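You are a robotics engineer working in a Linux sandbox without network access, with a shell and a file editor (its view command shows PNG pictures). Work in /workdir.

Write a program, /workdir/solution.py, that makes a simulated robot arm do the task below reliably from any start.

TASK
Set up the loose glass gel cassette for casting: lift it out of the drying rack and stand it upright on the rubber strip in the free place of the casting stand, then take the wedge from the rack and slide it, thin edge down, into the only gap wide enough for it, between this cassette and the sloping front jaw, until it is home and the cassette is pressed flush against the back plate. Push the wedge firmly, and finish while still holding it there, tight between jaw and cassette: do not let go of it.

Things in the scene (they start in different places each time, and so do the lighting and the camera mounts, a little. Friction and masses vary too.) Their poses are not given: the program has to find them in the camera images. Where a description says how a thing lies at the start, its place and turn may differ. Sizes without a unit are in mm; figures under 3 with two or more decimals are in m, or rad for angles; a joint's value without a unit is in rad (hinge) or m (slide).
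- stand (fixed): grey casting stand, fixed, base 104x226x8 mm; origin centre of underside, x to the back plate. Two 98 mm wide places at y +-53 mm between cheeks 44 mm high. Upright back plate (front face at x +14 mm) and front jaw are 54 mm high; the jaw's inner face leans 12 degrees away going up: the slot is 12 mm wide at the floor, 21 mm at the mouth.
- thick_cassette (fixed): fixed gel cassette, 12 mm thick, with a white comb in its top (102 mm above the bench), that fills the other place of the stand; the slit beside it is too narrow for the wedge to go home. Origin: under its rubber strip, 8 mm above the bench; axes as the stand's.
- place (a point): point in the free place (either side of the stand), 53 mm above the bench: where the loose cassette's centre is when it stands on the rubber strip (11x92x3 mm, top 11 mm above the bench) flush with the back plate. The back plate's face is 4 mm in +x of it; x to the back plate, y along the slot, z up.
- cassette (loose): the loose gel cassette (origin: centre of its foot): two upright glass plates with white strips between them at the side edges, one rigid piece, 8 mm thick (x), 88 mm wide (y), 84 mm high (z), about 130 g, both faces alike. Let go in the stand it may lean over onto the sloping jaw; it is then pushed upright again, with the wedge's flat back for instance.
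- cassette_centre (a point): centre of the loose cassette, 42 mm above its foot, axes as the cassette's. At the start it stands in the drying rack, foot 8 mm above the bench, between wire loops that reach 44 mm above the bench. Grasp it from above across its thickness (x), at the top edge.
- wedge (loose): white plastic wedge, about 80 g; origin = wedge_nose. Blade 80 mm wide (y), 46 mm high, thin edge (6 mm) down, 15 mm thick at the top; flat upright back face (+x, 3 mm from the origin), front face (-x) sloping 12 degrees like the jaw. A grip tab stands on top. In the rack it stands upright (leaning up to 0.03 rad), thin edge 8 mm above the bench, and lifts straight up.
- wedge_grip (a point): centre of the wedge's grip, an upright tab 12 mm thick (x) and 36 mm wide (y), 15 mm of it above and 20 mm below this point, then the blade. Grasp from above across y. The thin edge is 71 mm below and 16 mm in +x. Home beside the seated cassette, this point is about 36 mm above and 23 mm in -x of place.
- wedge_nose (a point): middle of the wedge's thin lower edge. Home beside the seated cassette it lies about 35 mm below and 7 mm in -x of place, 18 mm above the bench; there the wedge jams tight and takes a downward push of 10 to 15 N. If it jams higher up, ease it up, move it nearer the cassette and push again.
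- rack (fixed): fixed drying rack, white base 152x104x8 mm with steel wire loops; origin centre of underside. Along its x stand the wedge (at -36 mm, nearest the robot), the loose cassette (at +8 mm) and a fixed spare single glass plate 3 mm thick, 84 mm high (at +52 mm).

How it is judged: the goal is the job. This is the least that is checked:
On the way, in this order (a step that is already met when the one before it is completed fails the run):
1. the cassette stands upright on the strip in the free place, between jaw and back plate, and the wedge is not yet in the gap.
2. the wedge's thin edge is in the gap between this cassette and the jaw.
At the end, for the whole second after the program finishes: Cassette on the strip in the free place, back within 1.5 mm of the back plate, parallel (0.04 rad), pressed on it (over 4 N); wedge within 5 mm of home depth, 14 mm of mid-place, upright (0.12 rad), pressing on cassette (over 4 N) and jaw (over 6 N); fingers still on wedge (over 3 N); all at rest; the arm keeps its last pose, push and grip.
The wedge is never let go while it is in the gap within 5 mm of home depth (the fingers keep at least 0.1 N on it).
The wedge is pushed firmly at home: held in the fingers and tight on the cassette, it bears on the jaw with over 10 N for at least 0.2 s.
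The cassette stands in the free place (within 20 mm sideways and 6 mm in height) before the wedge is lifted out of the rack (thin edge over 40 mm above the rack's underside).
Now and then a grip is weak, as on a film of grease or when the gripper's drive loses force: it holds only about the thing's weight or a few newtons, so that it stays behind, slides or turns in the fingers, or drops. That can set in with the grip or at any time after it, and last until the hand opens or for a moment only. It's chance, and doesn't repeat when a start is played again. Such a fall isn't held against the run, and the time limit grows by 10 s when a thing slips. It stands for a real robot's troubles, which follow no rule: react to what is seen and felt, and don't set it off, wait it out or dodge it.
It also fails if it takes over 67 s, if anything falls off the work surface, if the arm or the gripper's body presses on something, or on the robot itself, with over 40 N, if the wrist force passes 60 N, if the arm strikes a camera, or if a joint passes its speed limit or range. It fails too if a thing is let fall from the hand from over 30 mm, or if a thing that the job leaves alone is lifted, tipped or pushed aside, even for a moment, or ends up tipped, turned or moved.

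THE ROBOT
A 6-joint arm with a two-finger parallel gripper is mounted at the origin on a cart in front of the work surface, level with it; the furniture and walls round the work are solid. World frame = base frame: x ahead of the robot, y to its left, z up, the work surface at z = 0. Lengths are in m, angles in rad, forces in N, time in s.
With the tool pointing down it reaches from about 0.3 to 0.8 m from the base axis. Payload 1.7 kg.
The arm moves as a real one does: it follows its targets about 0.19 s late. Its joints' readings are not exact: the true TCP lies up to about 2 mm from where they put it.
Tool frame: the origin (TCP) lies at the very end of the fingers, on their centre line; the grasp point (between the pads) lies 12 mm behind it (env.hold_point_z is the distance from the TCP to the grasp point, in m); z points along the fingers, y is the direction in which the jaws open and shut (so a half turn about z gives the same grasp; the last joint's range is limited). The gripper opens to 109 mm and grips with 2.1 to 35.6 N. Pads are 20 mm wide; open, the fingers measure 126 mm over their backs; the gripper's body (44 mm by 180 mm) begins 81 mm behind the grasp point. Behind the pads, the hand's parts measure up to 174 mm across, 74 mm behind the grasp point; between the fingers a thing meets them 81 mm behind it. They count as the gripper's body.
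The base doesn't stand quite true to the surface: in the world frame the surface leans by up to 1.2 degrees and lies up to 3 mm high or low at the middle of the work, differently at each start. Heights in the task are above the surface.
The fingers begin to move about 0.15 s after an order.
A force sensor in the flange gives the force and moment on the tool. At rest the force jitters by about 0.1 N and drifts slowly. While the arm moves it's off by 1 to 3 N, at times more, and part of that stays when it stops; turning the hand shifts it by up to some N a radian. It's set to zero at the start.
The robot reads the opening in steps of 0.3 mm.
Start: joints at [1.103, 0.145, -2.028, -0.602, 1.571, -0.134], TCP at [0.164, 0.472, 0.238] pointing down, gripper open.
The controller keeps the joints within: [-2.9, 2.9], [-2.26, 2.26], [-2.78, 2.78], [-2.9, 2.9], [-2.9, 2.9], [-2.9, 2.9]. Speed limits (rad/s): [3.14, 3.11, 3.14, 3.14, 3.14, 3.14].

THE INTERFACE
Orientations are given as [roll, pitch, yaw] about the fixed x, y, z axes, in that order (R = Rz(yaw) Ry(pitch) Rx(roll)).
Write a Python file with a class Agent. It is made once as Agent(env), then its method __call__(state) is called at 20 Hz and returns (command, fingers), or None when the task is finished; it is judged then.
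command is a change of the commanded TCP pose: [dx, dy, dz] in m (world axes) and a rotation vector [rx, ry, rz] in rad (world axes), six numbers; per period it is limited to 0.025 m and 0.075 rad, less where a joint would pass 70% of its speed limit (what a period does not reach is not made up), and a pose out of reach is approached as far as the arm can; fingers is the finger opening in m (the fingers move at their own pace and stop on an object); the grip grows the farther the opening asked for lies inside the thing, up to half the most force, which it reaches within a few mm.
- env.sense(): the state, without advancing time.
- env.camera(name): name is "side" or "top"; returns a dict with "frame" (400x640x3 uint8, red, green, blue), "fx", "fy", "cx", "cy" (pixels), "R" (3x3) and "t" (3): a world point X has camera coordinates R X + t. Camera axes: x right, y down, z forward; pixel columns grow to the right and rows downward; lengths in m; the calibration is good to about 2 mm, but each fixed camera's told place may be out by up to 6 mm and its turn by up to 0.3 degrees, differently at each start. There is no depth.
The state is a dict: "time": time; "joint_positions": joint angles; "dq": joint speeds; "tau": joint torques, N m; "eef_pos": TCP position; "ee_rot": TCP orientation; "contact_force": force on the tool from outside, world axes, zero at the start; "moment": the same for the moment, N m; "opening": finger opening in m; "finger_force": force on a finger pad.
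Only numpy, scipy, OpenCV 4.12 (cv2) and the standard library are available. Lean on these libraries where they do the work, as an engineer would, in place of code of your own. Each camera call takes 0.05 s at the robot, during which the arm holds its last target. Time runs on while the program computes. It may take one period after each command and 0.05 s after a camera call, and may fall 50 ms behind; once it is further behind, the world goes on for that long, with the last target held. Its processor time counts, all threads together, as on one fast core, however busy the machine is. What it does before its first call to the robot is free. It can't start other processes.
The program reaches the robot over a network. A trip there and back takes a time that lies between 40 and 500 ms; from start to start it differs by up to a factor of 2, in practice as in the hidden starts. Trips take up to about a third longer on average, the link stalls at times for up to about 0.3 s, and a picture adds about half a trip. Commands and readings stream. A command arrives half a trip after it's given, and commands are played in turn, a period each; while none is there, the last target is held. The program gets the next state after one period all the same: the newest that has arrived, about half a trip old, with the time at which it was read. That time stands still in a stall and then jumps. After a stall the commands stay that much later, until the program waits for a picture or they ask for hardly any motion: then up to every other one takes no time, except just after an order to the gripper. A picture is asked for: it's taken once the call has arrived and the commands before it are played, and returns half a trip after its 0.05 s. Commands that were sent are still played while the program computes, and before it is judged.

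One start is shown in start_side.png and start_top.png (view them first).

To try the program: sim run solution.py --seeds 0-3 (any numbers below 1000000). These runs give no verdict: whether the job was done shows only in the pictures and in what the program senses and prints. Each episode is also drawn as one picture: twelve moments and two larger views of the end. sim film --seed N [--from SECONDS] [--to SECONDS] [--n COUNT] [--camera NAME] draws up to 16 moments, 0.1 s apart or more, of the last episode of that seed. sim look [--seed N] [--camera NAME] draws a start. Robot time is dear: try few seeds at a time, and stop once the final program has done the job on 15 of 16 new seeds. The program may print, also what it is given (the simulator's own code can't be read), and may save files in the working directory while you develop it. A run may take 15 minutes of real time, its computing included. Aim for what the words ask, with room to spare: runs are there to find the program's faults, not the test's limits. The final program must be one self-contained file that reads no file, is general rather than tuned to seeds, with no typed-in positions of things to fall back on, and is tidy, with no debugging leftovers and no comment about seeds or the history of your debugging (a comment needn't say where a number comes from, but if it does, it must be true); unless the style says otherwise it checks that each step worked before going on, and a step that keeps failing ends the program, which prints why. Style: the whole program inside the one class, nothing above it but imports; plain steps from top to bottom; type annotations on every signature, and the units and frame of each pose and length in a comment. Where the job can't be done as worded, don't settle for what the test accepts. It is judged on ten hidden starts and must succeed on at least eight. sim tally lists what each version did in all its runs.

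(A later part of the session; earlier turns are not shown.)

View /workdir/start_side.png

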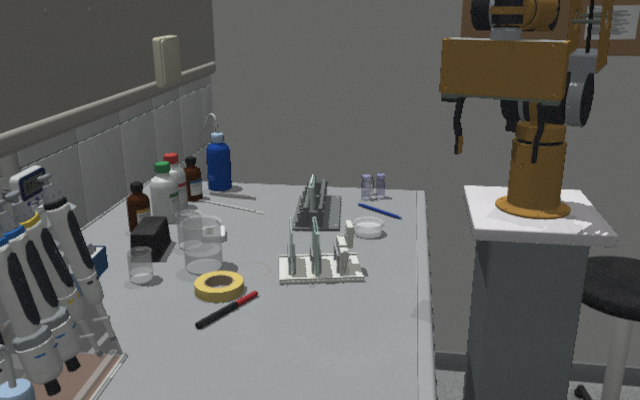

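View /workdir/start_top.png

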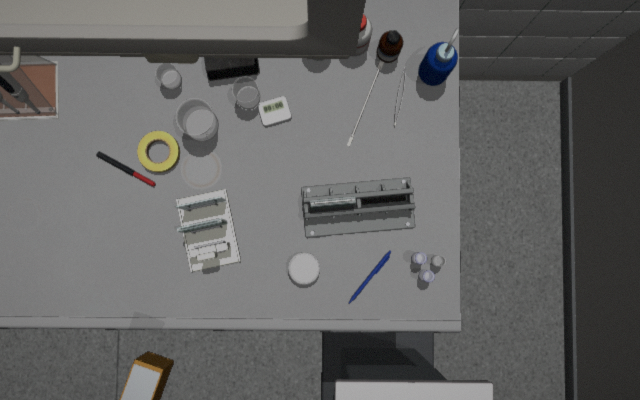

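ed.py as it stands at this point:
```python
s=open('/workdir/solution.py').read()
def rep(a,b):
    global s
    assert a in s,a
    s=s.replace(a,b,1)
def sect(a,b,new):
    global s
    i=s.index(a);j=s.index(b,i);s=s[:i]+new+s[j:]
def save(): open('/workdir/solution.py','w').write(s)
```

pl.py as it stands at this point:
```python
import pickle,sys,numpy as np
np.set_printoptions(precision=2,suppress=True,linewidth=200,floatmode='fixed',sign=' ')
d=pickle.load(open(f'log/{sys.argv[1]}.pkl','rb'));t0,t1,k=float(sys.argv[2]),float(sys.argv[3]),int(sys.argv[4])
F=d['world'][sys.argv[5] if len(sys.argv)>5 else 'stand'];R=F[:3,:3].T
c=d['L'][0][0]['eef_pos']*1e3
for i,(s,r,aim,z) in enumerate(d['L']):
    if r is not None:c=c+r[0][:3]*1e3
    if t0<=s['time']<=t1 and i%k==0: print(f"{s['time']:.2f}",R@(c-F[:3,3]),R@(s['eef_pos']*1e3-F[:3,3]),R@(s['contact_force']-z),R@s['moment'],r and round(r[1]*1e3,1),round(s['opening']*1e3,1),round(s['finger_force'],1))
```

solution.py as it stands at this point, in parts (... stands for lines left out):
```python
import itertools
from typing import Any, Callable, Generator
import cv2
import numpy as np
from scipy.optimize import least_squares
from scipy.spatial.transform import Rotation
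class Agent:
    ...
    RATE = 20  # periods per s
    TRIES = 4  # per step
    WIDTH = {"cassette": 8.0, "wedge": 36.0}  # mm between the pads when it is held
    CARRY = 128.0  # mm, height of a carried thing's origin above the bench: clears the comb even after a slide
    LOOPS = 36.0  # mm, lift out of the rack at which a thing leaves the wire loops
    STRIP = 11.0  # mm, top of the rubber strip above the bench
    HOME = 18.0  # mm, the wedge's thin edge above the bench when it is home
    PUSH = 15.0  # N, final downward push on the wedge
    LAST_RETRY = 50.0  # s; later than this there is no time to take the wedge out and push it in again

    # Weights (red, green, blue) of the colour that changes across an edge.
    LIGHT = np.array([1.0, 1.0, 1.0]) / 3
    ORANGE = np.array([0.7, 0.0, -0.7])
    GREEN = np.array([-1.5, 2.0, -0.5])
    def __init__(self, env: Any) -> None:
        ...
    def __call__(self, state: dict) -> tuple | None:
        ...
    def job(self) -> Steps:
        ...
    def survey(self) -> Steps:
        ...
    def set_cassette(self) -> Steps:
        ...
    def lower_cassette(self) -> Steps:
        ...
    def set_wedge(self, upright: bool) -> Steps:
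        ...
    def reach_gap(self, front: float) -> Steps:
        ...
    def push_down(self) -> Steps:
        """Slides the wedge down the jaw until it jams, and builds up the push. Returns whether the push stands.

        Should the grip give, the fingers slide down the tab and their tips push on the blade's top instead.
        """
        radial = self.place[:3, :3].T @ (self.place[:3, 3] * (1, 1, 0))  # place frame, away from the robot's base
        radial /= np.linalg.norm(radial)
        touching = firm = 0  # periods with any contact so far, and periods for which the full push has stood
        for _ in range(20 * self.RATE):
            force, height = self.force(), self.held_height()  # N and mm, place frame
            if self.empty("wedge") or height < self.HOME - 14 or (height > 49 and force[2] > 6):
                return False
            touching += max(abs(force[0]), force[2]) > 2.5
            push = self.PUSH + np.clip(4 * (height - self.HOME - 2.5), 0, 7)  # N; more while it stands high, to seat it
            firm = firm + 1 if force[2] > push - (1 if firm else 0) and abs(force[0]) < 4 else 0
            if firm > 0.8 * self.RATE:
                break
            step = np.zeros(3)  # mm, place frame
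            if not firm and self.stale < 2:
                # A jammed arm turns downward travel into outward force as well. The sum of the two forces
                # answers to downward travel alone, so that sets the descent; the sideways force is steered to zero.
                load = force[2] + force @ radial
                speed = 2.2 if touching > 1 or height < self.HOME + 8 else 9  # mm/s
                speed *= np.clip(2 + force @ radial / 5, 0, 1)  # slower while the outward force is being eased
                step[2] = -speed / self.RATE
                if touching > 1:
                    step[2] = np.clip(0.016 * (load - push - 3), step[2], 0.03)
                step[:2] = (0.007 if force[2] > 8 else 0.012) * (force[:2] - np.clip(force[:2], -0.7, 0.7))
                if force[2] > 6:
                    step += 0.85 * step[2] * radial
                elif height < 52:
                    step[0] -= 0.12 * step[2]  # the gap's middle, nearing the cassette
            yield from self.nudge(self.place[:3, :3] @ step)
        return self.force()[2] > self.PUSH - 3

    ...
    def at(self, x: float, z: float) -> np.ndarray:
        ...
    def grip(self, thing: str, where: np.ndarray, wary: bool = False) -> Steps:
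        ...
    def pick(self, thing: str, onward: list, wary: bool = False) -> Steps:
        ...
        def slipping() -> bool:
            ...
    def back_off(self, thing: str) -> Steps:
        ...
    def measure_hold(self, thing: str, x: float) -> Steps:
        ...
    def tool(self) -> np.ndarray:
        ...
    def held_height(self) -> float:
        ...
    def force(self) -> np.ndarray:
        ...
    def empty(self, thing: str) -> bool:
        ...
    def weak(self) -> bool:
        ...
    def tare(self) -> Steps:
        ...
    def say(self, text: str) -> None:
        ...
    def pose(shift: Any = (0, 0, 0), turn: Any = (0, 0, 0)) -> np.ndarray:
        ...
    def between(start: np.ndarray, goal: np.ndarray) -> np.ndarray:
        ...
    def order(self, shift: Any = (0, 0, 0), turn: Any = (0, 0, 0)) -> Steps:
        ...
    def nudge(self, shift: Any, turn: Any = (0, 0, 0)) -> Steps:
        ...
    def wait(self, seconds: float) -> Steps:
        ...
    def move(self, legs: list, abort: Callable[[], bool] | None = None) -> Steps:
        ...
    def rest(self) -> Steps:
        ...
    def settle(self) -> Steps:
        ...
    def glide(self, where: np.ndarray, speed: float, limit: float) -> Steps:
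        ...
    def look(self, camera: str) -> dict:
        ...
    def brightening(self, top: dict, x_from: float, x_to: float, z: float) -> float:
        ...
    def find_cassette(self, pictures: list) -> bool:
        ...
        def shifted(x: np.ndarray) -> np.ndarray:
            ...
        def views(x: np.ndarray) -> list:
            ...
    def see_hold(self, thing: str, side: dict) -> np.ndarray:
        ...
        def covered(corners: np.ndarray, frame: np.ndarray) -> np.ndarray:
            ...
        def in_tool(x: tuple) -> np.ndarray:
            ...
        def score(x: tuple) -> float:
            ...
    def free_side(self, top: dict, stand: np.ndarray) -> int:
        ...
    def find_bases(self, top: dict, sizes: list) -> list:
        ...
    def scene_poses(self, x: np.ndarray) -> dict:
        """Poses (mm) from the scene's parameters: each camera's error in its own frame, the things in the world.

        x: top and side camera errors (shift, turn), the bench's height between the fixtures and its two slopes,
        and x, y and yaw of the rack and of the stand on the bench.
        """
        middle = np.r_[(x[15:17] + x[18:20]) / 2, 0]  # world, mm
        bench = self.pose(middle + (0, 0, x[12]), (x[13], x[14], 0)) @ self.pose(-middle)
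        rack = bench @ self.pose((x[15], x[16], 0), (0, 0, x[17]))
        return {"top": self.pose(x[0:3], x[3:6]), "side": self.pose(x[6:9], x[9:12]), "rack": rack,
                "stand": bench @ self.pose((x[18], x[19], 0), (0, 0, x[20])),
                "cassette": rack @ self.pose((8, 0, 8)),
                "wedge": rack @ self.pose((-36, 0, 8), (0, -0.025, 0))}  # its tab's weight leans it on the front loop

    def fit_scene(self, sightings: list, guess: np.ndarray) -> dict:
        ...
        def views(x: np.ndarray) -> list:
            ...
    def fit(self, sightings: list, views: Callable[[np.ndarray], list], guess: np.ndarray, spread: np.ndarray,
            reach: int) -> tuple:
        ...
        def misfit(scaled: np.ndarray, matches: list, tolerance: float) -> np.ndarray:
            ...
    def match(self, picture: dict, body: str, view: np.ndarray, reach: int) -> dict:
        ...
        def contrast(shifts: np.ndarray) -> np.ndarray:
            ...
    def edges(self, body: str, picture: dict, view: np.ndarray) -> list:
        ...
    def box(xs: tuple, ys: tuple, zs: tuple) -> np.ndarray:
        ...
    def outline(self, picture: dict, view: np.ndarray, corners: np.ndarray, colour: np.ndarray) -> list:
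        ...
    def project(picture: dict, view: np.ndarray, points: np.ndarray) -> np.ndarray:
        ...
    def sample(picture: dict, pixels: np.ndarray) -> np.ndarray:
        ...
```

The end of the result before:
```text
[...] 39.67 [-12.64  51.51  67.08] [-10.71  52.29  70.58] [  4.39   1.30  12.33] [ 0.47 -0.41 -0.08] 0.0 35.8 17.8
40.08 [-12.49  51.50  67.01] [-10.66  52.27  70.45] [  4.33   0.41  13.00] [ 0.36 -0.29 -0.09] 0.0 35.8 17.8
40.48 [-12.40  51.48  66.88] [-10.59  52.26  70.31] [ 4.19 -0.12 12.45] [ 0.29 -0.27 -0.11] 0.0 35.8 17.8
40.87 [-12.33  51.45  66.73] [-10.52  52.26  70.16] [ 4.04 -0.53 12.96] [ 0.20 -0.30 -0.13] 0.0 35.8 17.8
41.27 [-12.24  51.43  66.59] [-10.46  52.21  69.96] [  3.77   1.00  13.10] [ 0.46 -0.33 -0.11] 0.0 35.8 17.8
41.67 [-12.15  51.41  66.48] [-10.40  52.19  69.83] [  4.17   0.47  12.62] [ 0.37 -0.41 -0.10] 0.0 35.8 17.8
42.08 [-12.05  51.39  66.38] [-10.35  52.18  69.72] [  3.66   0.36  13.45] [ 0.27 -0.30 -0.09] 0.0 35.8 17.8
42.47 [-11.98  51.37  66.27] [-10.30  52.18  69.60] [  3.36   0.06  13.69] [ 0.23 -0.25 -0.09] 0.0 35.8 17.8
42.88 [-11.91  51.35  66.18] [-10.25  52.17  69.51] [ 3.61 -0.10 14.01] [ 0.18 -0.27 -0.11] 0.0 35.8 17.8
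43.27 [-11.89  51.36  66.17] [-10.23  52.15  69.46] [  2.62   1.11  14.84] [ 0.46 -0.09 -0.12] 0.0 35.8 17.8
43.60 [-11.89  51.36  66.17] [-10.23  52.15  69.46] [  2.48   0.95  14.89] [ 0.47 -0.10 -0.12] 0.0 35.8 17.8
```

```bash
cd /workdir; python3 - <<'E'
from ed import *
sect("                # A jammed arm turns","            yield from self.nudge(self.place[:3, :3] @ step)",'''                # A jammed arm turns downward travel into outward force too, and the push falls by as much when that
                # is eased. So the push less the outward force sets the descent, and the hand is led back as it sinks.
                outward = -force @ radial  # N
                load = force[2] - max(outward, 0)  # N
                speed = 2.2 if touching > 1 or height < self.HOME + 8 else 9  # mm/s
                step[2] = -speed / self.RATE * np.clip(2 - outward / 5, 0, 1)
                if touching > 1:
                    step[2] = np.clip(0.016 * (load - push - 2.5), step[2], 0.03)
                step[:2] = (0.007 if force[2] > 8 else 0.012) * (force[:2] - np.clip(force[:2], -0.7, 0.7))
                if force[2] > 6:
                    step += 0.85 * step[2] * radial * np.clip((outward + 5) / 4, 0, 1)
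                elif height < 52:
                    step[0] -= 0.12 * step[2]  # the gap's middle, nearing the cassette
''')
rep("PUSH = 15.0","PUSH = 16.0")
rep("for _ in range(20 * self.RATE):\n            force, height","for _ in range(25 * self.RATE):\n            force, height")
save()
E
awk 'length>120{print FNR}' solution.py; sim run solution.py --seeds 200-203 | grep -v drawn
```

```text
seed 200: ran (47.66 s, 0.39 s of it while the program computed)
  peaks (forces smoothed over 0.04 s; joint_speed as a share of its limit): {'wrist_N': 30.77, 'joint_speed': 0.58}
  printed:
      5.8 s  the free place is the left one
     18.5 s  the cassette touched down -0.4 mm from where the strip was seen
     22.1 s  the cassette is in its place, upright
     46.2 s  done: the wedge is +1.5 mm from home and takes 17.5 N
seed 201: ran (40.13 s, 0.4 s of it while the program computed)
  peaks (forces smoothed over 0.04 s; joint_speed as a share of its limit): {'wrist_N': 27.66, 'joint_speed': 0.51}
  printed:
      5.6 s  the free place is the left one
     18.6 s  the cassette touched down -0.3 mm from where the strip was seen
     22.4 s  the cassette is in its place, upright
     38.7 s  done: the wedge is +0.3 mm from home and takes 16.8 N
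seed 202: ran (40.78 s, 0.48 s of it while the program computed)
  peaks (forces smoothed over 0.04 s; joint_speed as a share of its limit): {'wrist_N': 33.51, 'joint_speed': 0.55}
  printed:
      6.1 s  the free place is the left one
     18.9 s  the cassette touched down -0.3 mm from where the strip was seen
     22.7 s  the cassette is in its place, upright
     39.3 s  done: the wedge is +0.2 mm from home and takes 17.5 N
seed 203: ran (39.11 s, 0.42 s of it while the program computed)
  peaks (forces smoothed over 0.04 s; joint_speed as a share of its limit): {'wrist_N': 20.9, 'joint_speed': 0.52}
  printed:
      5.4 s  the free place is the left one
     17.8 s  the cassette touched down +2.8 mm from where the strip was seen
     21.6 s  the cassette is in its place, upright
     37.7 s  done: the wedge is +0.3 mm from home and takes 16.3 N
4 run
```

```bash
cd /workdir; cat solution.py logtail.py > dev.py; sim run dev.py --seeds 200 | grep -v drawn; n=$(basename $(ls -t log/*|head -1) .pkl); python3 pl.py $n 27 48 6
```

```text
seed 200: ran (40.85 s, 0.41 s of it while the program computed)
  peaks (forces smoothed over 0.04 s; joint_speed as a share of its limit): {'wrist_N': 27.75, 'joint_speed': 0.58}
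  printed:
      5.9 s  the free place is the left one
     18.6 s  the cassette touched down -0.4 mm from where the strip was seen
     22.2 s  the cassette is in its place, upright
     39.5 s  done: the wedge is +0.1 mm from home and takes 17.9 N
    log r1655_5207 [ 3.6  0.  18.1]
1 run
27.15 [-18.81  52.35 137.93] [-24.18  55.54 177.37] [-0.17  0.13 -0.64] [-0.01 -0.01  0.01] 0.0 35.8 17.8
27.44 [-16.32  52.35 112.26] [-19.18  53.57 160.99] [-1.02 -0.87 -1.22] [-0.01  0.04 -0.01] 0.0 35.8 17.8
27.74 [-16.12  52.35 110.24] [-16.89  53.39 127.69] [-0.25  0.34 -1.60] [ 0.02  0.02  0.01] 0.0 35.8 17.8
28.04 [-16.12  52.35 110.24] [-16.02  52.94 111.84] [-0.18  0.06 -0.97] [-0.00  0.01 -0.02] 0.0 35.8 17.8
28.34 [-16.09  52.43 110.26] [-15.66  52.84 111.69] [-1.06 -0.23 -0.76] [ 0.00  0.02 -0.00] 0.0 35.8 17.8
28.63 [-16.09  52.43 110.26] [-15.84  52.83 111.19] [-0.40 -0.27 -0.45] [-0.01  0.03 -0.02] 0.0 35.8 17.8
28.94 [-16.09  52.43 108.46] [-15.87  52.83 111.10] [-0.15  0.30 -0.11] [ 0.01  0.03 -0.01] 0.0 35.8 17.8
29.20 [-16.09  52.43 105.76] [-15.65  52.83 110.14] [ 0.06  0.59 -0.11] [-0.02  0.03  0.01] 0.0 35.8 17.8
29.54 [-16.08  52.43 103.06] [-15.90  52.85 107.08] [ 0.73  0.34 -0.97] [-0.00  0.01 -0.01] 0.0 35.8 17.8
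29.83 [-16.08  52.44 100.36] [-15.90  52.86 104.53] [ 0.06  1.01 -0.69] [ 0.01  0.03 -0.03] 0.0 35.8 17.8
30.15 [-15.92  52.44  97.66] [-15.87  52.79 101.70] [ 0.42  0.59 -0.73] [ 0.02  0.01 -0.01] 0.0 35.8 17.8
30.44 [-15.60  52.44  94.96] [-15.77  52.79  99.09] [ 0.04  0.11 -0.94] [ 0.01  0.01 -0.02] 0.0 35.8 17.8
30.74 [-15.27  52.44  92.26] [-15.47  52.82  96.37] [ 0.23 -0.13 -0.52] [ 0.01  0.04 -0.01] 0.0 35.8 17.8
31.04 [-14.95  52.44  89.56] [-15.14  52.84  93.68] [ 0.42 -0.02 -1.23] [ 0.01  0.00 -0.02] 0.0 35.8 17.8
31.34 [-14.62  52.45  86.86] [-14.82  52.85  90.98] [ 0.35  0.76 -0.55] [ 0.01  0.02  0.01] 0.0 35.8 17.8
31.63 [-14.30  52.45  84.16] [-14.55  52.87  88.33] [ 0.73  0.67 -1.03] [ 0.01  0.00  0.01] 0.0 35.8 17.8
31.94 [-13.97  52.45  81.46] [-14.31  52.82  85.50] [ 0.26  0.34 -0.87] [ 0.02  0.01  0.00] 0.0 35.8 17.8
32.25 [-13.65  52.45  78.76] [-14.11  52.83  82.64] [-0.14  0.01 -0.32] [-0.01  0.01 -0.01] 0.0 35.8 17.8
32.54 [-13.32  52.46  76.06] [-13.96  52.84  79.91] [ 0.13  1.19 -0.78] [ 0.01  0.01 -0.02] 0.0 35.8 17.8
32.85 [-13.00  52.47  73.36] [-13.81  52.87  77.03] [ 0.30  0.25 -0.76] [ 0.00 -0.06 -0.01] 0.0 35.8 17.8
33.15 [-12.90  52.47  72.70] [-13.33  52.89  74.63] [ 1.23  0.07  0.84] [ 0.02 -0.25 -0.07] 0.0 35.8 17.8
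33.44 [-12.79  52.47  72.04] [-13.03  52.89  73.51] [ 0.93  0.12  0.53] [ 0.02 -0.11 -0.06] 0.0 35.8 17.8
33.75 [-12.71  52.47  71.38] [-12.84  52.91  72.82] [ 0.58  0.49  0.13] [ 0.01 -0.01 -0.03] 0.0 35.8 17.8
34.05 [-12.63  52.47  70.72] [-12.68  52.91  72.22] [ 0.32  0.52  0.56] [ 0.01  0.09 -0.07] 0.0 35.8 17.8
34.34 [-12.55  52.47  70.06] [-12.50  52.92  71.70] [-0.53  0.46  1.56] [-0.04  0.29 -0.13] 0.0 35.8 17.8
34.63 [-12.50  52.47  69.40] [-12.29  52.97  71.20] [-1.17  0.35  2.86] [-0.02  0.52 -0.11] 0.0 35.8 17.8
34.94 [-12.44  52.47  68.74] [-12.05  52.99  70.65] [-1.09  0.63  3.67] [ 0.04  0.47 -0.03] 0.0 35.8 17.8
35.24 [-12.37  52.48  68.08] [-11.82  52.99  70.13] [-0.33  0.74  4.76] [ 0.01  0.34 -0.05] 0.0 35.8 17.8
35.54 [-12.29  52.48  67.42] [-11.59  53.00  69.62] [-0.63  0.52  4.99] [ 0.03  0.34 -0.04] 0.0 35.8 17.8
35.85 [-12.32  52.47  66.76] [-11.36  53.00  69.10] [-1.03  0.25  6.59] [ 0.00  0.45 -0.02] 0.0 35.8 17.8
36.14 [-12.86  52.43  66.49] [-11.24  52.99  68.99] [-12.72  -0.48  17.44] [-0.10  2.72  0.02] 0.0 35.8 17.8
36.44 [-13.54  52.43  66.49] [-11.19  53.01  68.96] [-18.31  -0.75  20.14] [-0.15  3.78  0.01] 0.0 35.8 17.8
36.73 [-14.20  52.43  66.49] [-11.20  53.01  68.99] [-12.07  -0.38  13.00] [-0.11  2.63  0.03] 0.0 35.8 17.8
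37.04 [-14.80  52.39  66.07] [-11.21  53.00  69.01] [-4.40 -0.23  5.96] [-0.02  1.11  0.01] 0.0 35.8 17.8
37.34 [-14.62  52.43  65.41] [-11.24  53.00  69.02] [ 8.00  2.54 -0.14] [ 0.30 -1.26  0.06] 0.0 35.8 17.8
37.64 [-14.48  52.49  64.75] [-11.20  53.00  68.99] [  0.75   1.76  10.64] [ 0.24  0.17 -0.01] 0.0 35.8 17.8
37.95 [-15.06  52.46  64.30] [-11.14  53.00  68.94] [-8.04  0.69 20.65] [ 0.16  1.80  0.03] 0.0 35.8 17.8
38.18 [-15.60  52.43  64.00] [-11.11  53.00  68.92] [-7.15  0.78 21.20] [ 0.18  1.64  0.02] 0.0 35.8 17.8
38.54 [-15.85  52.41  63.81] [-11.09  53.00  68.92] [-4.77  0.78 19.29] [ 0.20  1.08  0.00] 0.0 35.8 17.8
38.84 [-15.93  52.40  63.75] [-11.09  53.00  68.91] [-2.41  1.36 18.31] [ 0.22  0.75 -0.01] 0.0 35.8 17.8
39.13 [-15.93  52.40  63.75] [-11.09  53.01  68.91] [-1.42  1.18 17.98] [ 0.22  0.54 -0.03] 0.0 35.8 17.8
39.45 [-15.93  52.40  63.75] [-11.09  53.00  68.90] [-1.34  1.11 17.92] [ 0.23  0.49  0.00] None 35.8 17.8
```

```bash
cd /workdir; python3 - <<'E'
from ed import *
rep("range(25 * self.RATE)","range(32 * self.RATE)")
rep("# its tab's weight leans it on the front loop","# it leans a little towards its tab")
save()
import ast
t=ast.parse(s)
print([type(n).__name__ for n in t.body])
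for n in ast.walk(t):
    if isinstance(n,ast.Lambda): print('lambda',n.lineno)
    if isinstance(n,ast.FunctionDef) and (n.returns is None or any(a.annotation is None and a.arg!='self' for a in n.args.args)): print('unannotated',n.name)
E
sed -n '300,520p' solution.py; sim run solution.py --seeds 300-307 | grep -v drawn
```

```text
['Import', 'ImportFrom', 'Import', 'Import', 'ImportFrom', 'ImportFrom', 'ClassDef']
    def force(self) -> np.ndarray:
        """Force on the tool since the last tare (N, place frame)."""
        return self.place[:3, :3].T @ (self.state["contact_force"] - self.zero)

    def empty(self, thing: str) -> bool:
        return 1000 * self.state["opening"] < 0.6 * self.WIDTH[thing]

    def weak(self) -> bool:
        return self.state["finger_force"] < 10

    def tare(self) -> Steps:
        readings = []
        for _ in range(3):
            readings.append(self.state["contact_force"])
            yield from self.order()
        self.zero = np.mean(readings, 0)

    def say(self, text: str) -> None:
        print(f"{self.state['time']:5.1f} s  {text}")

    # ------------------------------------------------------------------ moving

    @staticmethod
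    def pose(shift: Any = (0, 0, 0), turn: Any = (0, 0, 0)) -> np.ndarray:
        """Pose from a shift (mm) and a rotation vector (rad), both in the parent frame."""
        matrix = np.eye(4)
        matrix[:3, :3] = cv2.Rodrigues(np.array(turn, float))[0]
        matrix[:3, 3] = shift
        return matrix

    @staticmethod
    def between(start: np.ndarray, goal: np.ndarray) -> np.ndarray:
        """Shift (mm) and rotation vector (rad), world axes, from one world pose to another."""
        return np.r_[goal[:3, 3] - start[:3, 3], Rotation.from_matrix(goal[:3, :3] @ start[:3, :3].T).as_rotvec()]

    def order(self, shift: Any = (0, 0, 0), turn: Any = (0, 0, 0)) -> Steps:
        """One period's command: shift (mm) and turn (rad) in world axes."""
        yield np.r_[np.array(shift) / 1000, turn], self.opening / 1000

    def nudge(self, shift: Any, turn: Any = (0, 0, 0)) -> Steps:
        """Moves the aim by shift (mm) and turn (rad), world axes, in one period."""
        self.aim[:3, 3] += shift
        self.aim[:3, :3] = self.pose(turn=turn)[:3, :3] @ self.aim[:3, :3]
        yield from self.order(shift, turn)

    def wait(self, seconds: float) -> Steps:
        for _ in range(round(seconds * self.RATE)):
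            yield from self.order()

    def move(self, legs: list, abort: Callable[[], bool] | None = None) -> Steps:
        """Runs smoothly through [(tool pose in the world in mm, top speed in mm/s)]. Returns False if aborted."""
        plan = np.zeros((20 * self.RATE, 6))
        start, begin, end = self.aim, 0, 0
        for goal, speed in legs:
            change = self.between(start, goal)
            travel, angle = np.linalg.norm(change[:3]) / speed, np.linalg.norm(change[3:])  # s, rad
            seconds = max(np.pi / 2 * travel, 1.2 * np.sqrt(travel), np.pi / 2 * angle / 1.35, 0.01)
            count = int(np.ceil(seconds * self.RATE))
            begin = end - min(count, end - begin) // 4  # a leg starts as the one before it fades out
            end = begin + count
            plan[begin:end] += np.outer(np.diff(-np.cos(np.linspace(0, np.pi, count + 1)) / 2), change)
            start = goal
        for step in plan[:end]:
            if abort is not None and abort():
                return False
            yield from self.nudge(step[:3], step[3:])
        return True

    def rest(self) -> Steps:
        """Waits until the arm has caught up with its aim and stands still."""
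        yield from self.wait(0.4)
        for _ in range(self.RATE):
            if np.abs(self.state["dq"]).max() < 0.012 and np.linalg.norm(self.between(self.tool(), self.aim)[:3]) < 6:
                return
            yield from self.order()

    def settle(self) -> Steps:
        """Makes up the millimetre or two by which joint friction leaves the tool short of its aim."""
        yield from self.rest()
        short = 0.7 * self.between(self.tool(), self.aim)
        yield from self.order(short[:3], short[3:])
        yield from self.rest()

    def glide(self, where: np.ndarray, speed: float, limit: float) -> Steps:
        """Moves the held thing straight to where (world, mm) at speed (mm/s), giving way to sideways force.

        Returns whether it stopped on something that pushes up with more than limit (N).
        """
        way = self.between(self.aim, where @ self.hold)[:3]  # world, mm
        count = max(1, round(np.linalg.norm(way) / speed * self.RATE))
        for _ in range(count):
            while self.stale >= 2:
                yield from self.order()
            if 1000 * self.state["opening"] < 4:  # the fingers have closed on nothing
                return False
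            if self.force()[2] > limit:
                yield from self.wait(0.25)  # the sensor is off while the arm moves; a real contact stays
                if self.force()[2] > limit + 1:
                    return True
            force = self.force()
            give = np.clip(0.012 * (force - np.clip(force, -2, 2)), -0.12, 0.12) * (1, 1, 0)  # mm, place frame
            yield from self.nudge(way / count + self.place[:3, :3] @ give)
        return False

    # ------------------------------------------------------------------ seeing

    def look(self, camera: str) -> dict:
        """A picture, with the world's pose in the camera's frame as told (mm) and the tool's pose (world, mm)."""
        shot = self.env.camera(camera)
        self.state = self.env.sense()
        told = np.eye(4)
        told[:3, :3], told[:3, 3] = shot["R"], 1000 * np.array(shot["t"])
        return {"camera": camera, "rgb": shot["frame"].astype(np.float32), "told": told, "hand": self.tool(),
                "focal": np.array([shot["fx"], shot["fy"]]), "centre": np.array([shot["cx"], shot["cy"]])}

    def brightening(self, top: dict, x_from: float, x_to: float, z: float) -> float:
        """How many times brighter than at the start a band along the free place (x, z in mm, place frame) is."""
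        band = np.stack(np.meshgrid(np.linspace(x_from, x_to, 5), np.linspace(-36, 36, 30), z), -1)[:, :, 0]
        pixels = self.project(top, self.scene["top"] @ top["told"] @ self.place, band)
        return self.sample(top, pixels).mean() / self.sample(self.first["top"], pixels).mean()

    def find_cassette(self, pictures: list) -> bool:
        """Whether the pictures show the cassette standing in the rack; if so its pose in the scene is updated."""
        def shifted(x: np.ndarray) -> np.ndarray:
            return self.scene["cassette"] @ self.pose((x[0], x[1], 0))  # world, mm

        def views(x: np.ndarray) -> list:
            return [self.scene[p["camera"]] @ p["told"] @ shifted(x) for p in pictures]

        spread = np.array([0.5, 3 if len(pictures) > 1 else 0.3])  # mm; y shows well only from the top
        x, scores = self.fit([(p, "cassette") for p in pictures], views, np.zeros(2), spread, 2)
        if max(scores) < 0.25:
            return False
        self.scene["cassette"] = shifted(x)
        return True

    def see_hold(self, thing: str, side: dict) -> np.ndarray:
        """The tool in the held thing's frame (mm): the slide and turn whose silhouette best covers what is new."""
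        before = self.first["side"]["rgb"]
        gain = np.median(side["rgb"][::4, ::4] / (before[::4, ::4] + 0.01))
        change = np.linalg.norm(cv2.GaussianBlur(side["rgb"] - gain * before, (0, 0), 0.6), axis=2)
        noise = np.median(change[::4, ::4])
        evidence = np.clip(change / noise, 1.2, 3.5) - 2  # positive where something new is seen
        view = self.scene["side"] @ side["told"] @ side["hand"]  # the tool in the camera's frame, mm

        def covered(corners: np.ndarray, frame: np.ndarray) -> np.ndarray:
            """Pixel mask of a convex body's corners (mm, in a frame given in the tool's)."""
            hull = cv2.convexHull(np.round(16 * self.project(side, view @ frame, corners)).astype(np.int32))
            return cv2.fillConvexPoly(np.zeros(evidence.shape, np.uint8), hull, 1, shift=4)

        for s in (-1, 1):  # the fingers (tool frame, mm) hide what is behind them
            finger = self.box((-11, 11), (s * self.WIDTH[thing] / 2, s * (self.WIDTH[thing] / 2 + 14)), (1, -100))
            evidence[covered(finger, np.eye(4)) > 0] = 0
        if thing == "cassette":
            corners = self.box((-3.3, 3.3), (-43.3, 43.3), (0.7, 83.3))  # mm, its frame, less the mask's half pixel
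        else:
            corners = np.r_[self.box((-11.3, 2.3), (-40, 40), (45.3,)), self.box((-2.3, 2.3), (-40, 40), (0.7,))]
        pads = self.pose((0, 0, -1000 * self.env.hold_point_z))  # tool frame, mm

        def in_tool(x: tuple) -> np.ndarray:
            """The thing in the tool's frame (mm) after a slide along tool z (mm) and a turn about the pads (rad)."""
            return pads @ self.pose((0, 0, x[0]), (0, x[1], 0)) @ np.linalg.inv(self.grasp[thing] @ pads)

        def score(x: tuple) -> float:
            mask = covered(corners, in_tool(x))
            return cv2.mean(evidence, mask)[0] * cv2.countNonZero(mask)

        best = max(itertools.product(range(-6, 28, 3), np.linspace(-0.45, 0.45, 19)), key=score)
        best = max(best + np.array(list(itertools.product(range(-4, 5), repeat=2))) * (0.7, 0.012), key=score)
        self.say(f"the {thing} has slid {best[0]:.0f} mm and turned {best[1]:.2f} rad in the fingers")
        return np.linalg.inv(in_tool(best))

    def free_side(self, top: dict, stand: np.ndarray) -> int:
        """The side of the stand (world pose, mm) whose slot is dark, and so empty."""
        strip = np.stack(np.meshgrid(np.arange(4, 13), np.arange(20, 87), 75), -1)[:, :, 0]  # mm, stand frame
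        left, right = (self.sample(top, self.project(top, top["told"] @ stand, strip * (1, s, 1))).mean()
                       for s in (1, -1))
        return 1 if left < right else -1

    def find_bases(self, top: dict, sizes: list) -> list:
        """Rough [x, y (mm), yaw (rad)] in the world of base plates of the given sizes (mm), by their four edges."""
        cell = 2  # mm
        centre = np.array([520, 220, 8])  # mm, world: middle of the searched part of the bench, at a plate's height
        xs, ys = np.arange(-230, 230, cell), np.arange(-440, 440, cell)  # mm from the centre, turned by yaw
        grid = np.stack(np.meshgrid(xs, ys, 0, indexing="ij"), -1)[:, :, 0]
        mean = np.full((1, 3), 1 / 12)
        best = [(-1.0, np.zeros(3))] * len(sizes)
        for yaw in np.linspace(-0.54, 0.54, 37):
            frame = self.pose(centre, (0, 0, yaw))  # world, mm
            flat = np.log(self.sample(top, self.project(top, top["told"] @ frame, grid)) + 10)
            across_x = np.minimum(cv2.transform(np.abs(cv2.Sobel(flat, -1, 0, 1)), mean), 0.15)
            across_y = np.minimum(cv2.transform(np.abs(cv2.Sobel(flat, -1, 1, 0)), mean), 0.15)
            for k, size in enumerate(sizes):
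                a, b = round(size[0] / 2 / cell), round(size[1] / 2 / cell)
                ends = cv2.blur(np.maximum(across_x - across_y, 0), (2 * b + 1, 1))
                sides = cv2.blur(np.maximum(across_y - across_x, 0), (1, 2 * a + 1))
                score = ends[2 * a:, b:-b] * ends[:-2 * a, b:-b] * sides[a:-a, 2 * b:] * sides[a:-a, :-2 * b]
                i, j = np.unravel_index(score.argmax(), score.shape)
                if score[i, j] > best[k][0]:
                    best[k] = (score[i, j], np.r_[(frame[:3, :3] @ grid[i + a, j + b] + centre)[:2], yaw])
        return [found for _, found in best]

    def scene_poses(self, x: np.ndarray) -> dict:
        """Poses (mm) from the scene's parameters: each camera's error in its own frame, the things in the world.

        x: top and side camera errors (shift, turn), the bench's height between the fixtures and its two slopes,
        and x, y and yaw of the rack and of the stand on the bench.
        """
        middle = np.r_[(x[15:17] + x[18:20]) / 2, 0]  # world, mm
        bench = self.pose(middle + (0, 0, x[12]), (x[13], x[14], 0)) @ self.pose(-middle)
        rack = bench @ self.pose((x[15], x[16], 0), (0, 0, x[17]))
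        return {"top": self.pose(x[0:3], x[3:6]), "side": self.pose(x[6:9], x[9:12]), "rack": rack,
                "stand": bench @ self.pose((x[18], x[19], 0), (0, 0, x[20])),
                "cassette": rack @ self.pose((8, 0, 8)),
                "wedge": rack @ self.pose((-36, 0, 8), (0, -0.025, 0))}  # it leans a little towards its tab

    def fit_scene(self, sightings: list, guess: np.ndarray) -> dict:
        """The scene's poses (see scene_poses) that explain all [(picture, body)] sightings together."""
        spread = np.r_[np.tile([3.5] * 3 + [0.003] * 3, 2), 3, 0.012, 0.012, np.tile([30, 30, 0.1], 2)]  # mm, rad

        def views(x: np.ndarray) -> list:
seed 300: ran (39.8 s, 0.41 s of it while the program computed)
  peaks (forces smoothed over 0.04 s; joint_speed as a share of its limit): {'wrist_N': 26.15, 'joint_speed': 0.53}
  printed:
      5.7 s  the free place is the left one
     18.2 s  the cassette touched down -0.1 mm from where the strip was seen
     22.1 s  the cassette is in its place, upright
     38.3 s  done: the wedge is +0.1 mm from home and takes 16.9 N
seed 301: ran (40.69 s, 0.45 s of it while the program computed)
  peaks (forces smoothed over 0.04 s; joint_speed as a share of its limit): {'wrist_N': 26.44, 'joint_speed': 0.54}
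  printed:
      6.2 s  the free place is the left one
     19.2 s  the cassette touched down -0.4 mm from where the strip was seen
     22.9 s  the cassette is in its place, upright
     39.3 s  done: the wedge is +0.1 mm from home and takes 17.4 N
seed 302: ran (41.23 s, 0.42 s of it while the program computed)
  peaks (forces smoothed over 0.04 s; joint_speed as a share of its limit): {'wrist_N': 33.37, 'joint_speed': 0.58}
  printed:
      6.1 s  the free place is the right one
     18.8 s  the cassette touched down +0.0 mm from where the strip was seen
     22.9 s  the cassette is in its place, upright
     39.8 s  done: the wedge is +0.3 mm from home and takes 18.1 N
seed 303: ran (48.8 s, 0.4 s of it while the program computed)
  peaks (forces smoothed over 0.04 s; joint_speed as a share of its limit): {'wrist_N': 29.78, 'joint_speed': 0.55}
  printed:
      5.6 s  the free place is the left one
     18.3 s  the cassette touched down +0.0 mm from where the strip was seen
     22.1 s  the cassette is in its place, upright
     28.8 s  the wedge stops +41.2 mm from home
     31.4 s  the wedge has slid 7 mm and turned -0.11 rad in the fingers
     47.4 s  done: the wedge is -3.2 mm from home and takes 18.7 N
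seed 304: ran (40.07 s, 0.41 s of it while the program computed)
  peaks (forces smoothed over 0.04 s; joint_speed as a share of its limit): {'wrist_N': 21.38, 'joint_speed': 0.58}
  printed:
      6.0 s  the free place is the left one
     19.3 s  the cassette touched down -0.9 mm from where the strip was seen
     22.7 s  the cassette is in its place, upright
     38.6 s  done: the wedge is +0.2 mm from home and takes 17.5 N
seed 305: ran (39.26 s, 0.44 s of it while the program computed)
  peaks (forces smoothed over 0.04 s; joint_speed as a share of its limit): {'wrist_N': 20.93, 'joint_speed': 0.54}
  printed:
      5.8 s  the free place is the left one
     19.0 s  the cassette touched down -0.4 mm from where the strip was seen
     22.5 s  the cassette is in its place, upright
     37.8 s  done: the wedge is +0.2 mm from home and takes 20.5 N
seed 306: ran (41.29 s, 0.42 s of it while the program computed)
  peaks (forces smoothed over 0.04 s; joint_speed as a share of its limit): {'wrist_N': 17.75, 'joint_speed': 0.59}
  printed:
      6.7 s  the free place is the right one
     19.4 s  the cassette touched down +2.3 mm from where the strip was seen
     23.2 s  the cassette is in its place, upright
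     39.9 s  done: the wedge is -1.0 mm from home and takes 18.9 N
seed 307: ran (49.01 s, 0.41 s of it while the program computed)
  peaks (forces smoothed over 0.04 s; joint_speed as a share of its limit): {'wrist_N': 27.96, 'joint_speed': 0.53}
  printed:
      5.4 s  the free place is the left one
     18.5 s  the cassette touched down -0.3 mm from where the strip was seen
     22.3 s  the cassette is in its place, upright
     26.2 s  the wedge slipped out of the fingers
     27.8 s  the wedge is not in the gap; feeling for it in the rack
     47.6 s  done: the wedge is +0.2 mm from home and takes 16.8 N
8 run
```

```bash
cd /workdir && sim run solution.py --seeds 308-315 | grep -v drawn
```

```text
seed 308: ran (40.83 s, 0.44 s of it while the program computed)
  peaks (forces smoothed over 0.04 s; joint_speed as a share of its limit): {'wrist_N': 17.75, 'joint_speed': 0.64}
  printed:
      6.3 s  the free place is the right one
     19.3 s  the cassette touched down +0.2 mm from where the strip was seen
     22.6 s  the cassette is in its place, upright
     39.4 s  done: the wedge is +0.3 mm from home and takes 17.9 N
seed 309: ran (40.42 s, 0.44 s of it while the program computed)
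  peaks (forces smoothed over 0.04 s; joint_speed as a share of its limit): {'wrist_N': 26.19, 'joint_speed': 0.54}
  printed:
      5.7 s  the free place is the left one
     18.6 s  the cassette touched down -0.8 mm from where the strip was seen
     22.5 s  the cassette is in its place, upright
     39.0 s  done: the wedge is +0.2 mm from home and takes 16.1 N
seed 310: ran (44.73 s, 0.46 s of it while the program computed)
  peaks (forces smoothed over 0.04 s; joint_speed as a share of its limit): {'wrist_N': 22.72, 'joint_speed': 0.6}
  printed:
      7.2 s  the free place is the right one
     21.0 s  the cassette touched down -1.7 mm from where the strip was seen
     24.8 s  the cassette is in its place, upright
     43.3 s  done: the wedge is +0.1 mm from home and takes 15.7 N
seed 311: ran (39.29 s, 0.44 s of it while the program computed)
  peaks (forces smoothed over 0.04 s; joint_speed as a share of its limit): {'wrist_N': 27.05, 'joint_speed': 0.53}
  printed:
      5.4 s  the free place is the left one
     18.0 s  the cassette touched down -0.6 mm from where the strip was seen
     22.0 s  the cassette is in its place, upright
     37.9 s  done: the wedge is +0.3 mm from home and takes 17.7 N
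seed 312: ran (40.23 s, 0.42 s of it while the program computed)
  peaks (forces smoothed over 0.04 s; joint_speed as a share of its limit): {'wrist_N': 17.89, 'joint_speed': 0.58}
  printed:
      6.4 s  the free place is the right one
     19.8 s  the cassette touched down -0.3 mm from where the strip was seen
     23.5 s  the cassette is in its place, upright
     38.8 s  done: the wedge is +0.1 mm from home and takes 18.0 N
seed 313: ran (38.73 s, 0.39 s of it while the program computed)
  peaks (forces smoothed over 0.04 s; joint_speed as a share of its limit): {'wrist_N': 26.43, 'joint_speed': 0.53}
  printed:
      5.2 s  the free place is the left one
     17.7 s  the cassette touched down -0.1 mm from where the strip was seen
     21.4 s  the cassette is in its place, upright
     37.3 s  done: the wedge is +0.2 mm from home and takes 18.9 N
seed 314: ran (41.77 s, 0.4 s of it while the program computed)
  peaks (forces smoothed over 0.04 s; joint_speed as a share of its limit): {'wrist_N': 23.97, 'joint_speed': 0.6}
  printed:
      6.3 s  the free place is the right one
     19.5 s  the cassette touched down -0.4 mm from where the strip was seen
     23.3 s  the cassette is in its place, upright
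     40.4 s  done: the wedge is +0.1 mm from home and takes 18.7 N
seed 315: ran (40.55 s, 0.4 s of it while the program computed)
  peaks (forces smoothed over 0.04 s; joint_speed as a share of its limit): {'wrist_N': 24.63, 'joint_speed': 0.58}
  printed:
      5.8 s  the free place is the right one
     18.9 s  the cassette touched down -0.5 mm from where the strip was seen
     22.4 s  the cassette is in its place, upright
     39.1 s  done: the wedge is +0.1 mm from home and takes 19.4 N
8 run
```

```bash
cd /workdir && ls pics | grep -E "_3[01][0-9]" | head -20; python3 -c "
import cv2,glob,numpy as np,os
T=[]
for s in range(300,316):
    f=sorted(glob.glob(f'pics/film_*_{s}.png'),key=os.path.getmtime)[-1]
    im=cv2.imread(f)
    c=cv2.resize(im[830:1010,790:990],None,fx=2,fy=2,interpolation=cv2.INTER_CUBIC)
    cv2.putText(c,str(s),(5,22),0,0.8,(0,0,255),2);T.append(c)
cv2.imwrite('mont.png',np.vstack([np.hstack(T[i:i+4]) for i in range(0,16,4)]))
print(im.shape)
"; sim tally | tail -20
```

View /workdir/mont.png

```text
film_52_300.png
film_52_301.png
film_52_302.png
film_52_303.png
film_52_304.png
film_52_305.png
film_52_306.png
film_52_307.png
film_60_308.png
film_60_309.png
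film_60_310.png
film_60_311.png
film_60_312.png
film_60_313.png
film_60_314.png
film_60_315.png
(1125, 1200, 3)
versions 1-3: 12 runs
version 4, dev.py: 6 runs, on seeds 2-7; peak wrist force 28 N, highest fall 0 mm, largest shift of a thing to be left alone 0 mm
version 5, dev.py: 6 runs, on seeds 2,8-12; peak wrist force 39 N, highest fall 0 mm, largest shift of a thing to be left alone 0 mm
version 6, dev.py: 2 runs, on seeds 13-14; peak wrist force 21 N, highest fall 0 mm, largest shift of a thing to be left alone 0 mm
version 7, dev.py: 1 runs, on seeds 15; peak wrist force 22 N, highest fall 0 mm, largest shift of a thing to be left alone 0 mm
version 8, dev.py: 1 runs, on seeds 16; peak wrist force 20 N, highest fall 0 mm, largest shift of a thing to be left alone 0 mm
version 9, dev.py: 1 runs, on seeds 17; peak wrist force 22 N, highest fall 9 mm, largest shift of a thing to be left alone 0 mm
version 10, dev.py: 1 runs, on seeds 18; peak wrist force 34 N, highest fall 2 mm, largest shift of a thing to be left alone 0 mm
version 11, solution.py: 8 runs, on seeds 100-107; peak wrist force 33 N, highest fall 1 mm, largest shift of a thing to be left alone 0 mm
version 12, dev.py: 1 runs, on seeds 105; peak wrist force 14 N, highest fall 0 mm, largest shift of a thing to be left alone 0 mm
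version 13, solution.py: 4 runs, on seeds 200-203; peak wrist force 34 N, highest fall 0 mm, largest shift of a thing to be left alone 0 mm
version 14, dev.py: 1 runs, on seeds 200; peak wrist force 28 N, highest fall 0 mm, largest shift of a thing to be left alone 0 mm
version 15, solution.py as it stands: 16 runs, on seeds 300-315; peak wrist force 33 N, highest fall 0 mm, largest shift of a thing to be left alone 0 mm
```

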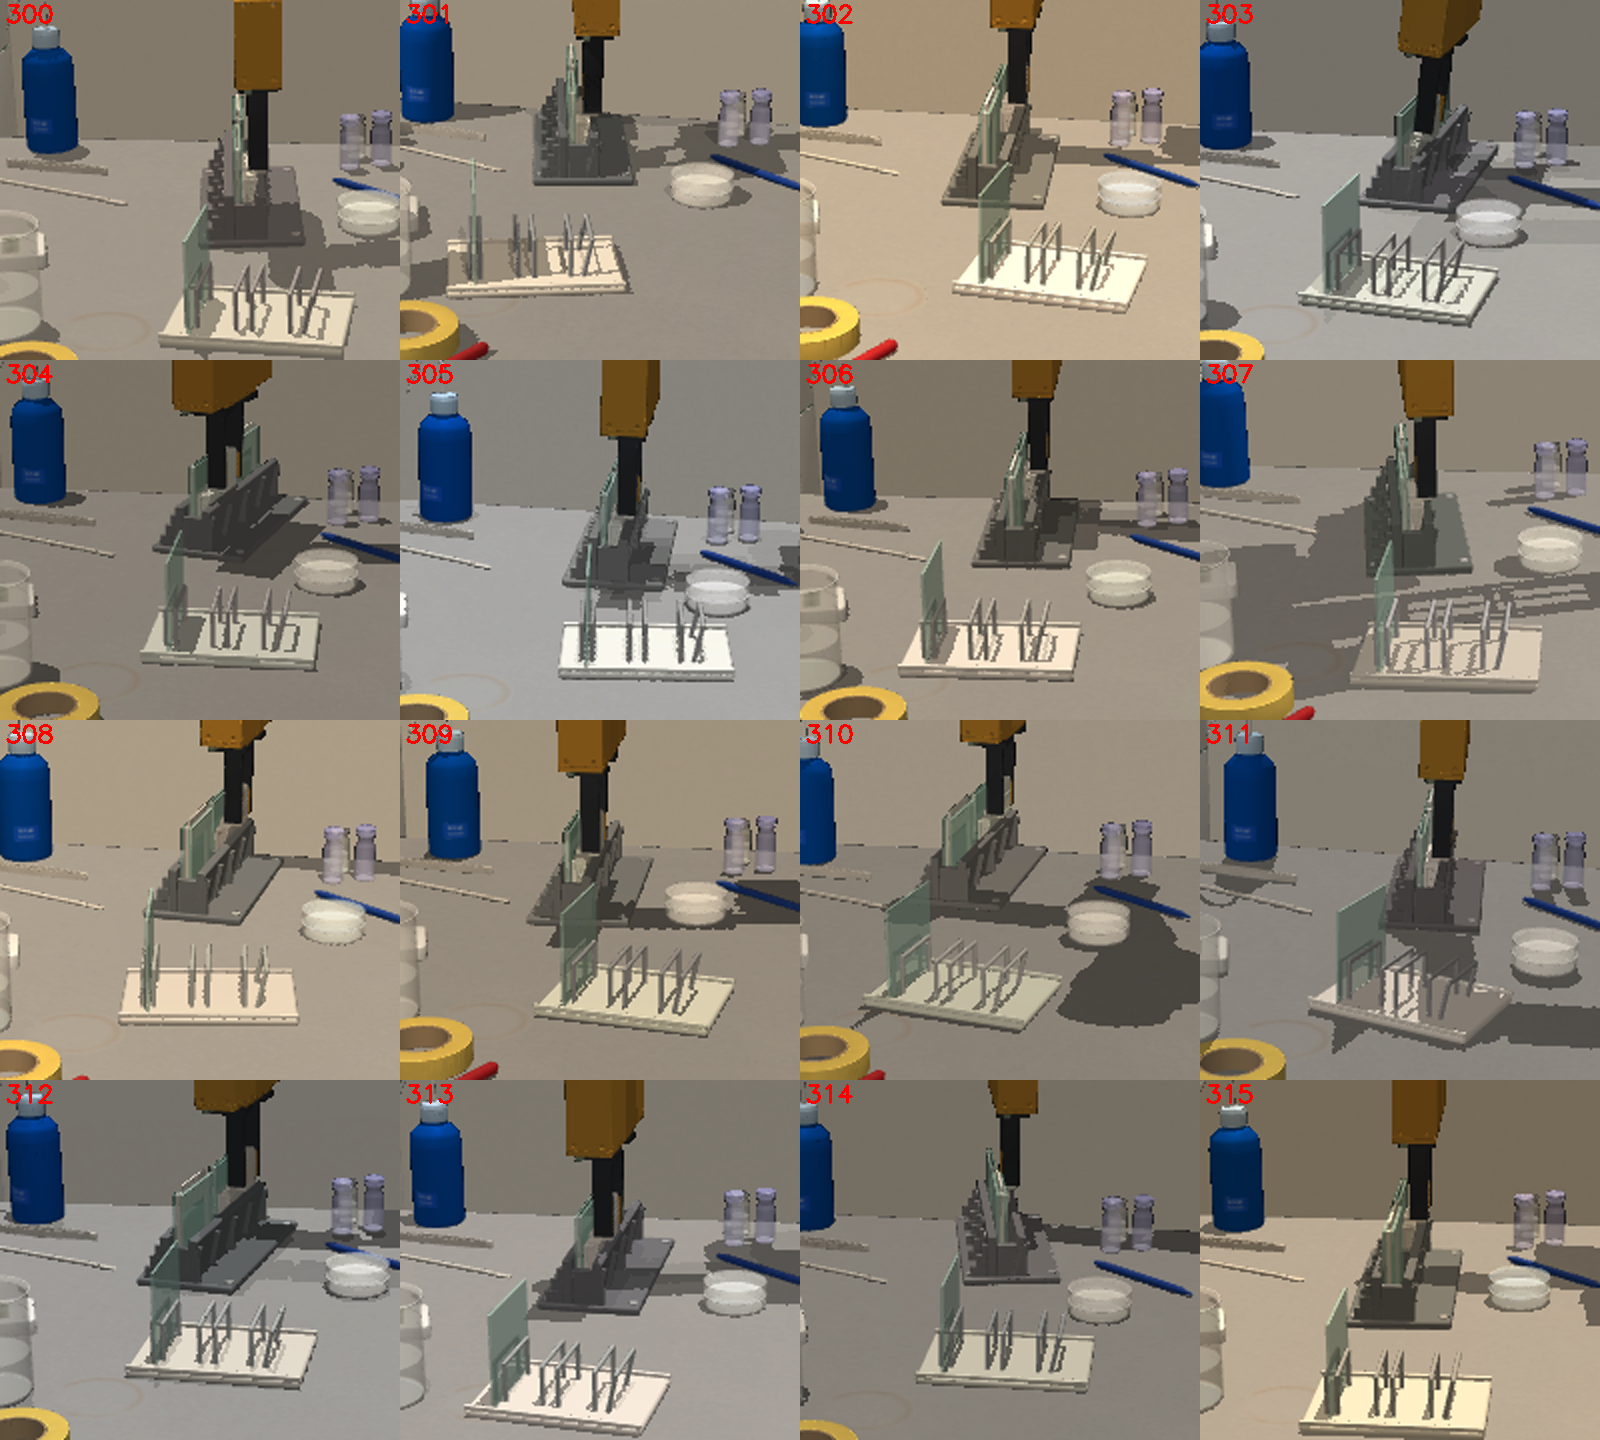

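View /workdir/pics/film_52_303.png

```bash
cd /workdir && sim tally | head -30; wc -l solution.py; head -30 solution.py; grep -nE "seed|debug|open\(|pickle" solution.py
```

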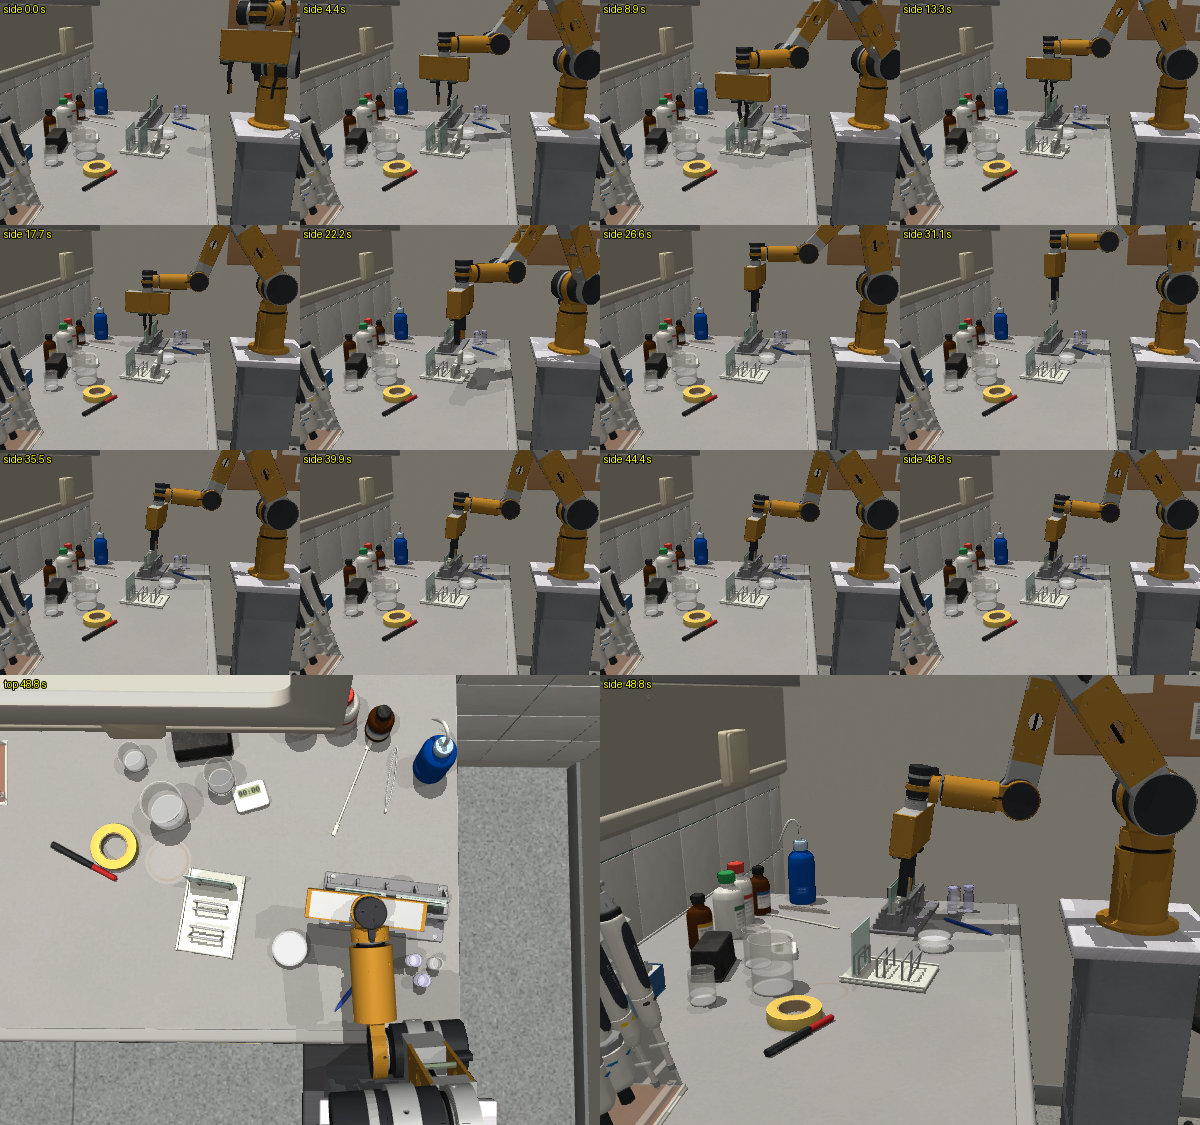

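```text
versions 1-3: 12 runs
version 4, dev.py: 6 runs, on seeds 2-7; peak wrist force 28 N, highest fall 0 mm, largest shift of a thing to be left alone 0 mm
version 5, dev.py: 6 runs, on seeds 2,8-12; peak wrist force 39 N, highest fall 0 mm, largest shift of a thing to be left alone 0 mm
version 6, dev.py: 2 runs, on seeds 13-14; peak wrist force 21 N, highest fall 0 mm, largest shift of a thing to be left alone 0 mm
version 7, dev.py: 1 runs, on seeds 15; peak wrist force 22 N, highest fall 0 mm, largest shift of a thing to be left alone 0 mm
version 8, dev.py: 1 runs, on seeds 16; peak wrist force 20 N, highest fall 0 mm, largest shift of a thing to be left alone 0 mm
version 9, dev.py: 1 runs, on seeds 17; peak wrist force 22 N, highest fall 9 mm, largest shift of a thing to be left alone 0 mm
version 10, dev.py: 1 runs, on seeds 18; peak wrist force 34 N, highest fall 2 mm, largest shift of a thing to be left alone 0 mm
version 11, solution.py: 8 runs, on seeds 100-107; peak wrist force 33 N, highest fall 1 mm, largest shift of a thing to be left alone 0 mm
version 12, dev.py: 1 runs, on seeds 105; peak wrist force 14 N, highest fall 0 mm, largest shift of a thing to be left alone 0 mm
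version 13, solution.py: 4 runs, on seeds 200-203; peak wrist force 34 N, highest fall 0 mm, largest shift of a thing to be left alone 0 mm
version 14, dev.py: 1 runs, on seeds 200; peak wrist force 28 N, highest fall 0 mm, largest shift of a thing to be left alone 0 mm
version 15, solution.py as it stands: 16 runs, on seeds 300-315; peak wrist force 33 N, highest fall 0 mm, largest shift of a thing to be left alone 0 mm
654 solution.py
import itertools
from typing import Any, Callable, Generator

import cv2
import numpy as np
from scipy.optimize import least_squares
from scipy.spatial.transform import Rotation


class Agent:
    """Stands the loose gel cassette in the casting stand and wedges it against the back plate.

    Lengths are in mm, angles in rad, forces in N, times in s; only the robot's own interface is in m.
    A pose is a 4x4 matrix. Frames: world, tool, rack, stand, cassette and wedge as the task gives them,
    and "place": the stand's frame shifted along y to the middle of the free place, z = 0 on the bench.
    """

    Steps = Generator[tuple, None, Any]  # yields one (command, fingers) per period

    RATE = 20  # periods per s
    TRIES = 4  # per step
    WIDTH = {"cassette": 8.0, "wedge": 36.0}  # mm between the pads when it is held
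    CARRY = 128.0  # mm, height of a carried thing's origin above the bench: clears the comb even after a slide
    LOOPS = 36.0  # mm, lift out of the rack at which a thing leaves the wire loops
    STRIP = 11.0  # mm, top of the rubber strip above the bench
    HOME = 18.0  # mm, the wedge's thin edge above the bench when it is home
    PUSH = 16.0  # N, final downward push on the wedge
    LAST_RETRY = 50.0  # s; later than this there is no time to take the wedge out and push it in again

    # Weights (red, green, blue) of the colour that changes across an edge.
```

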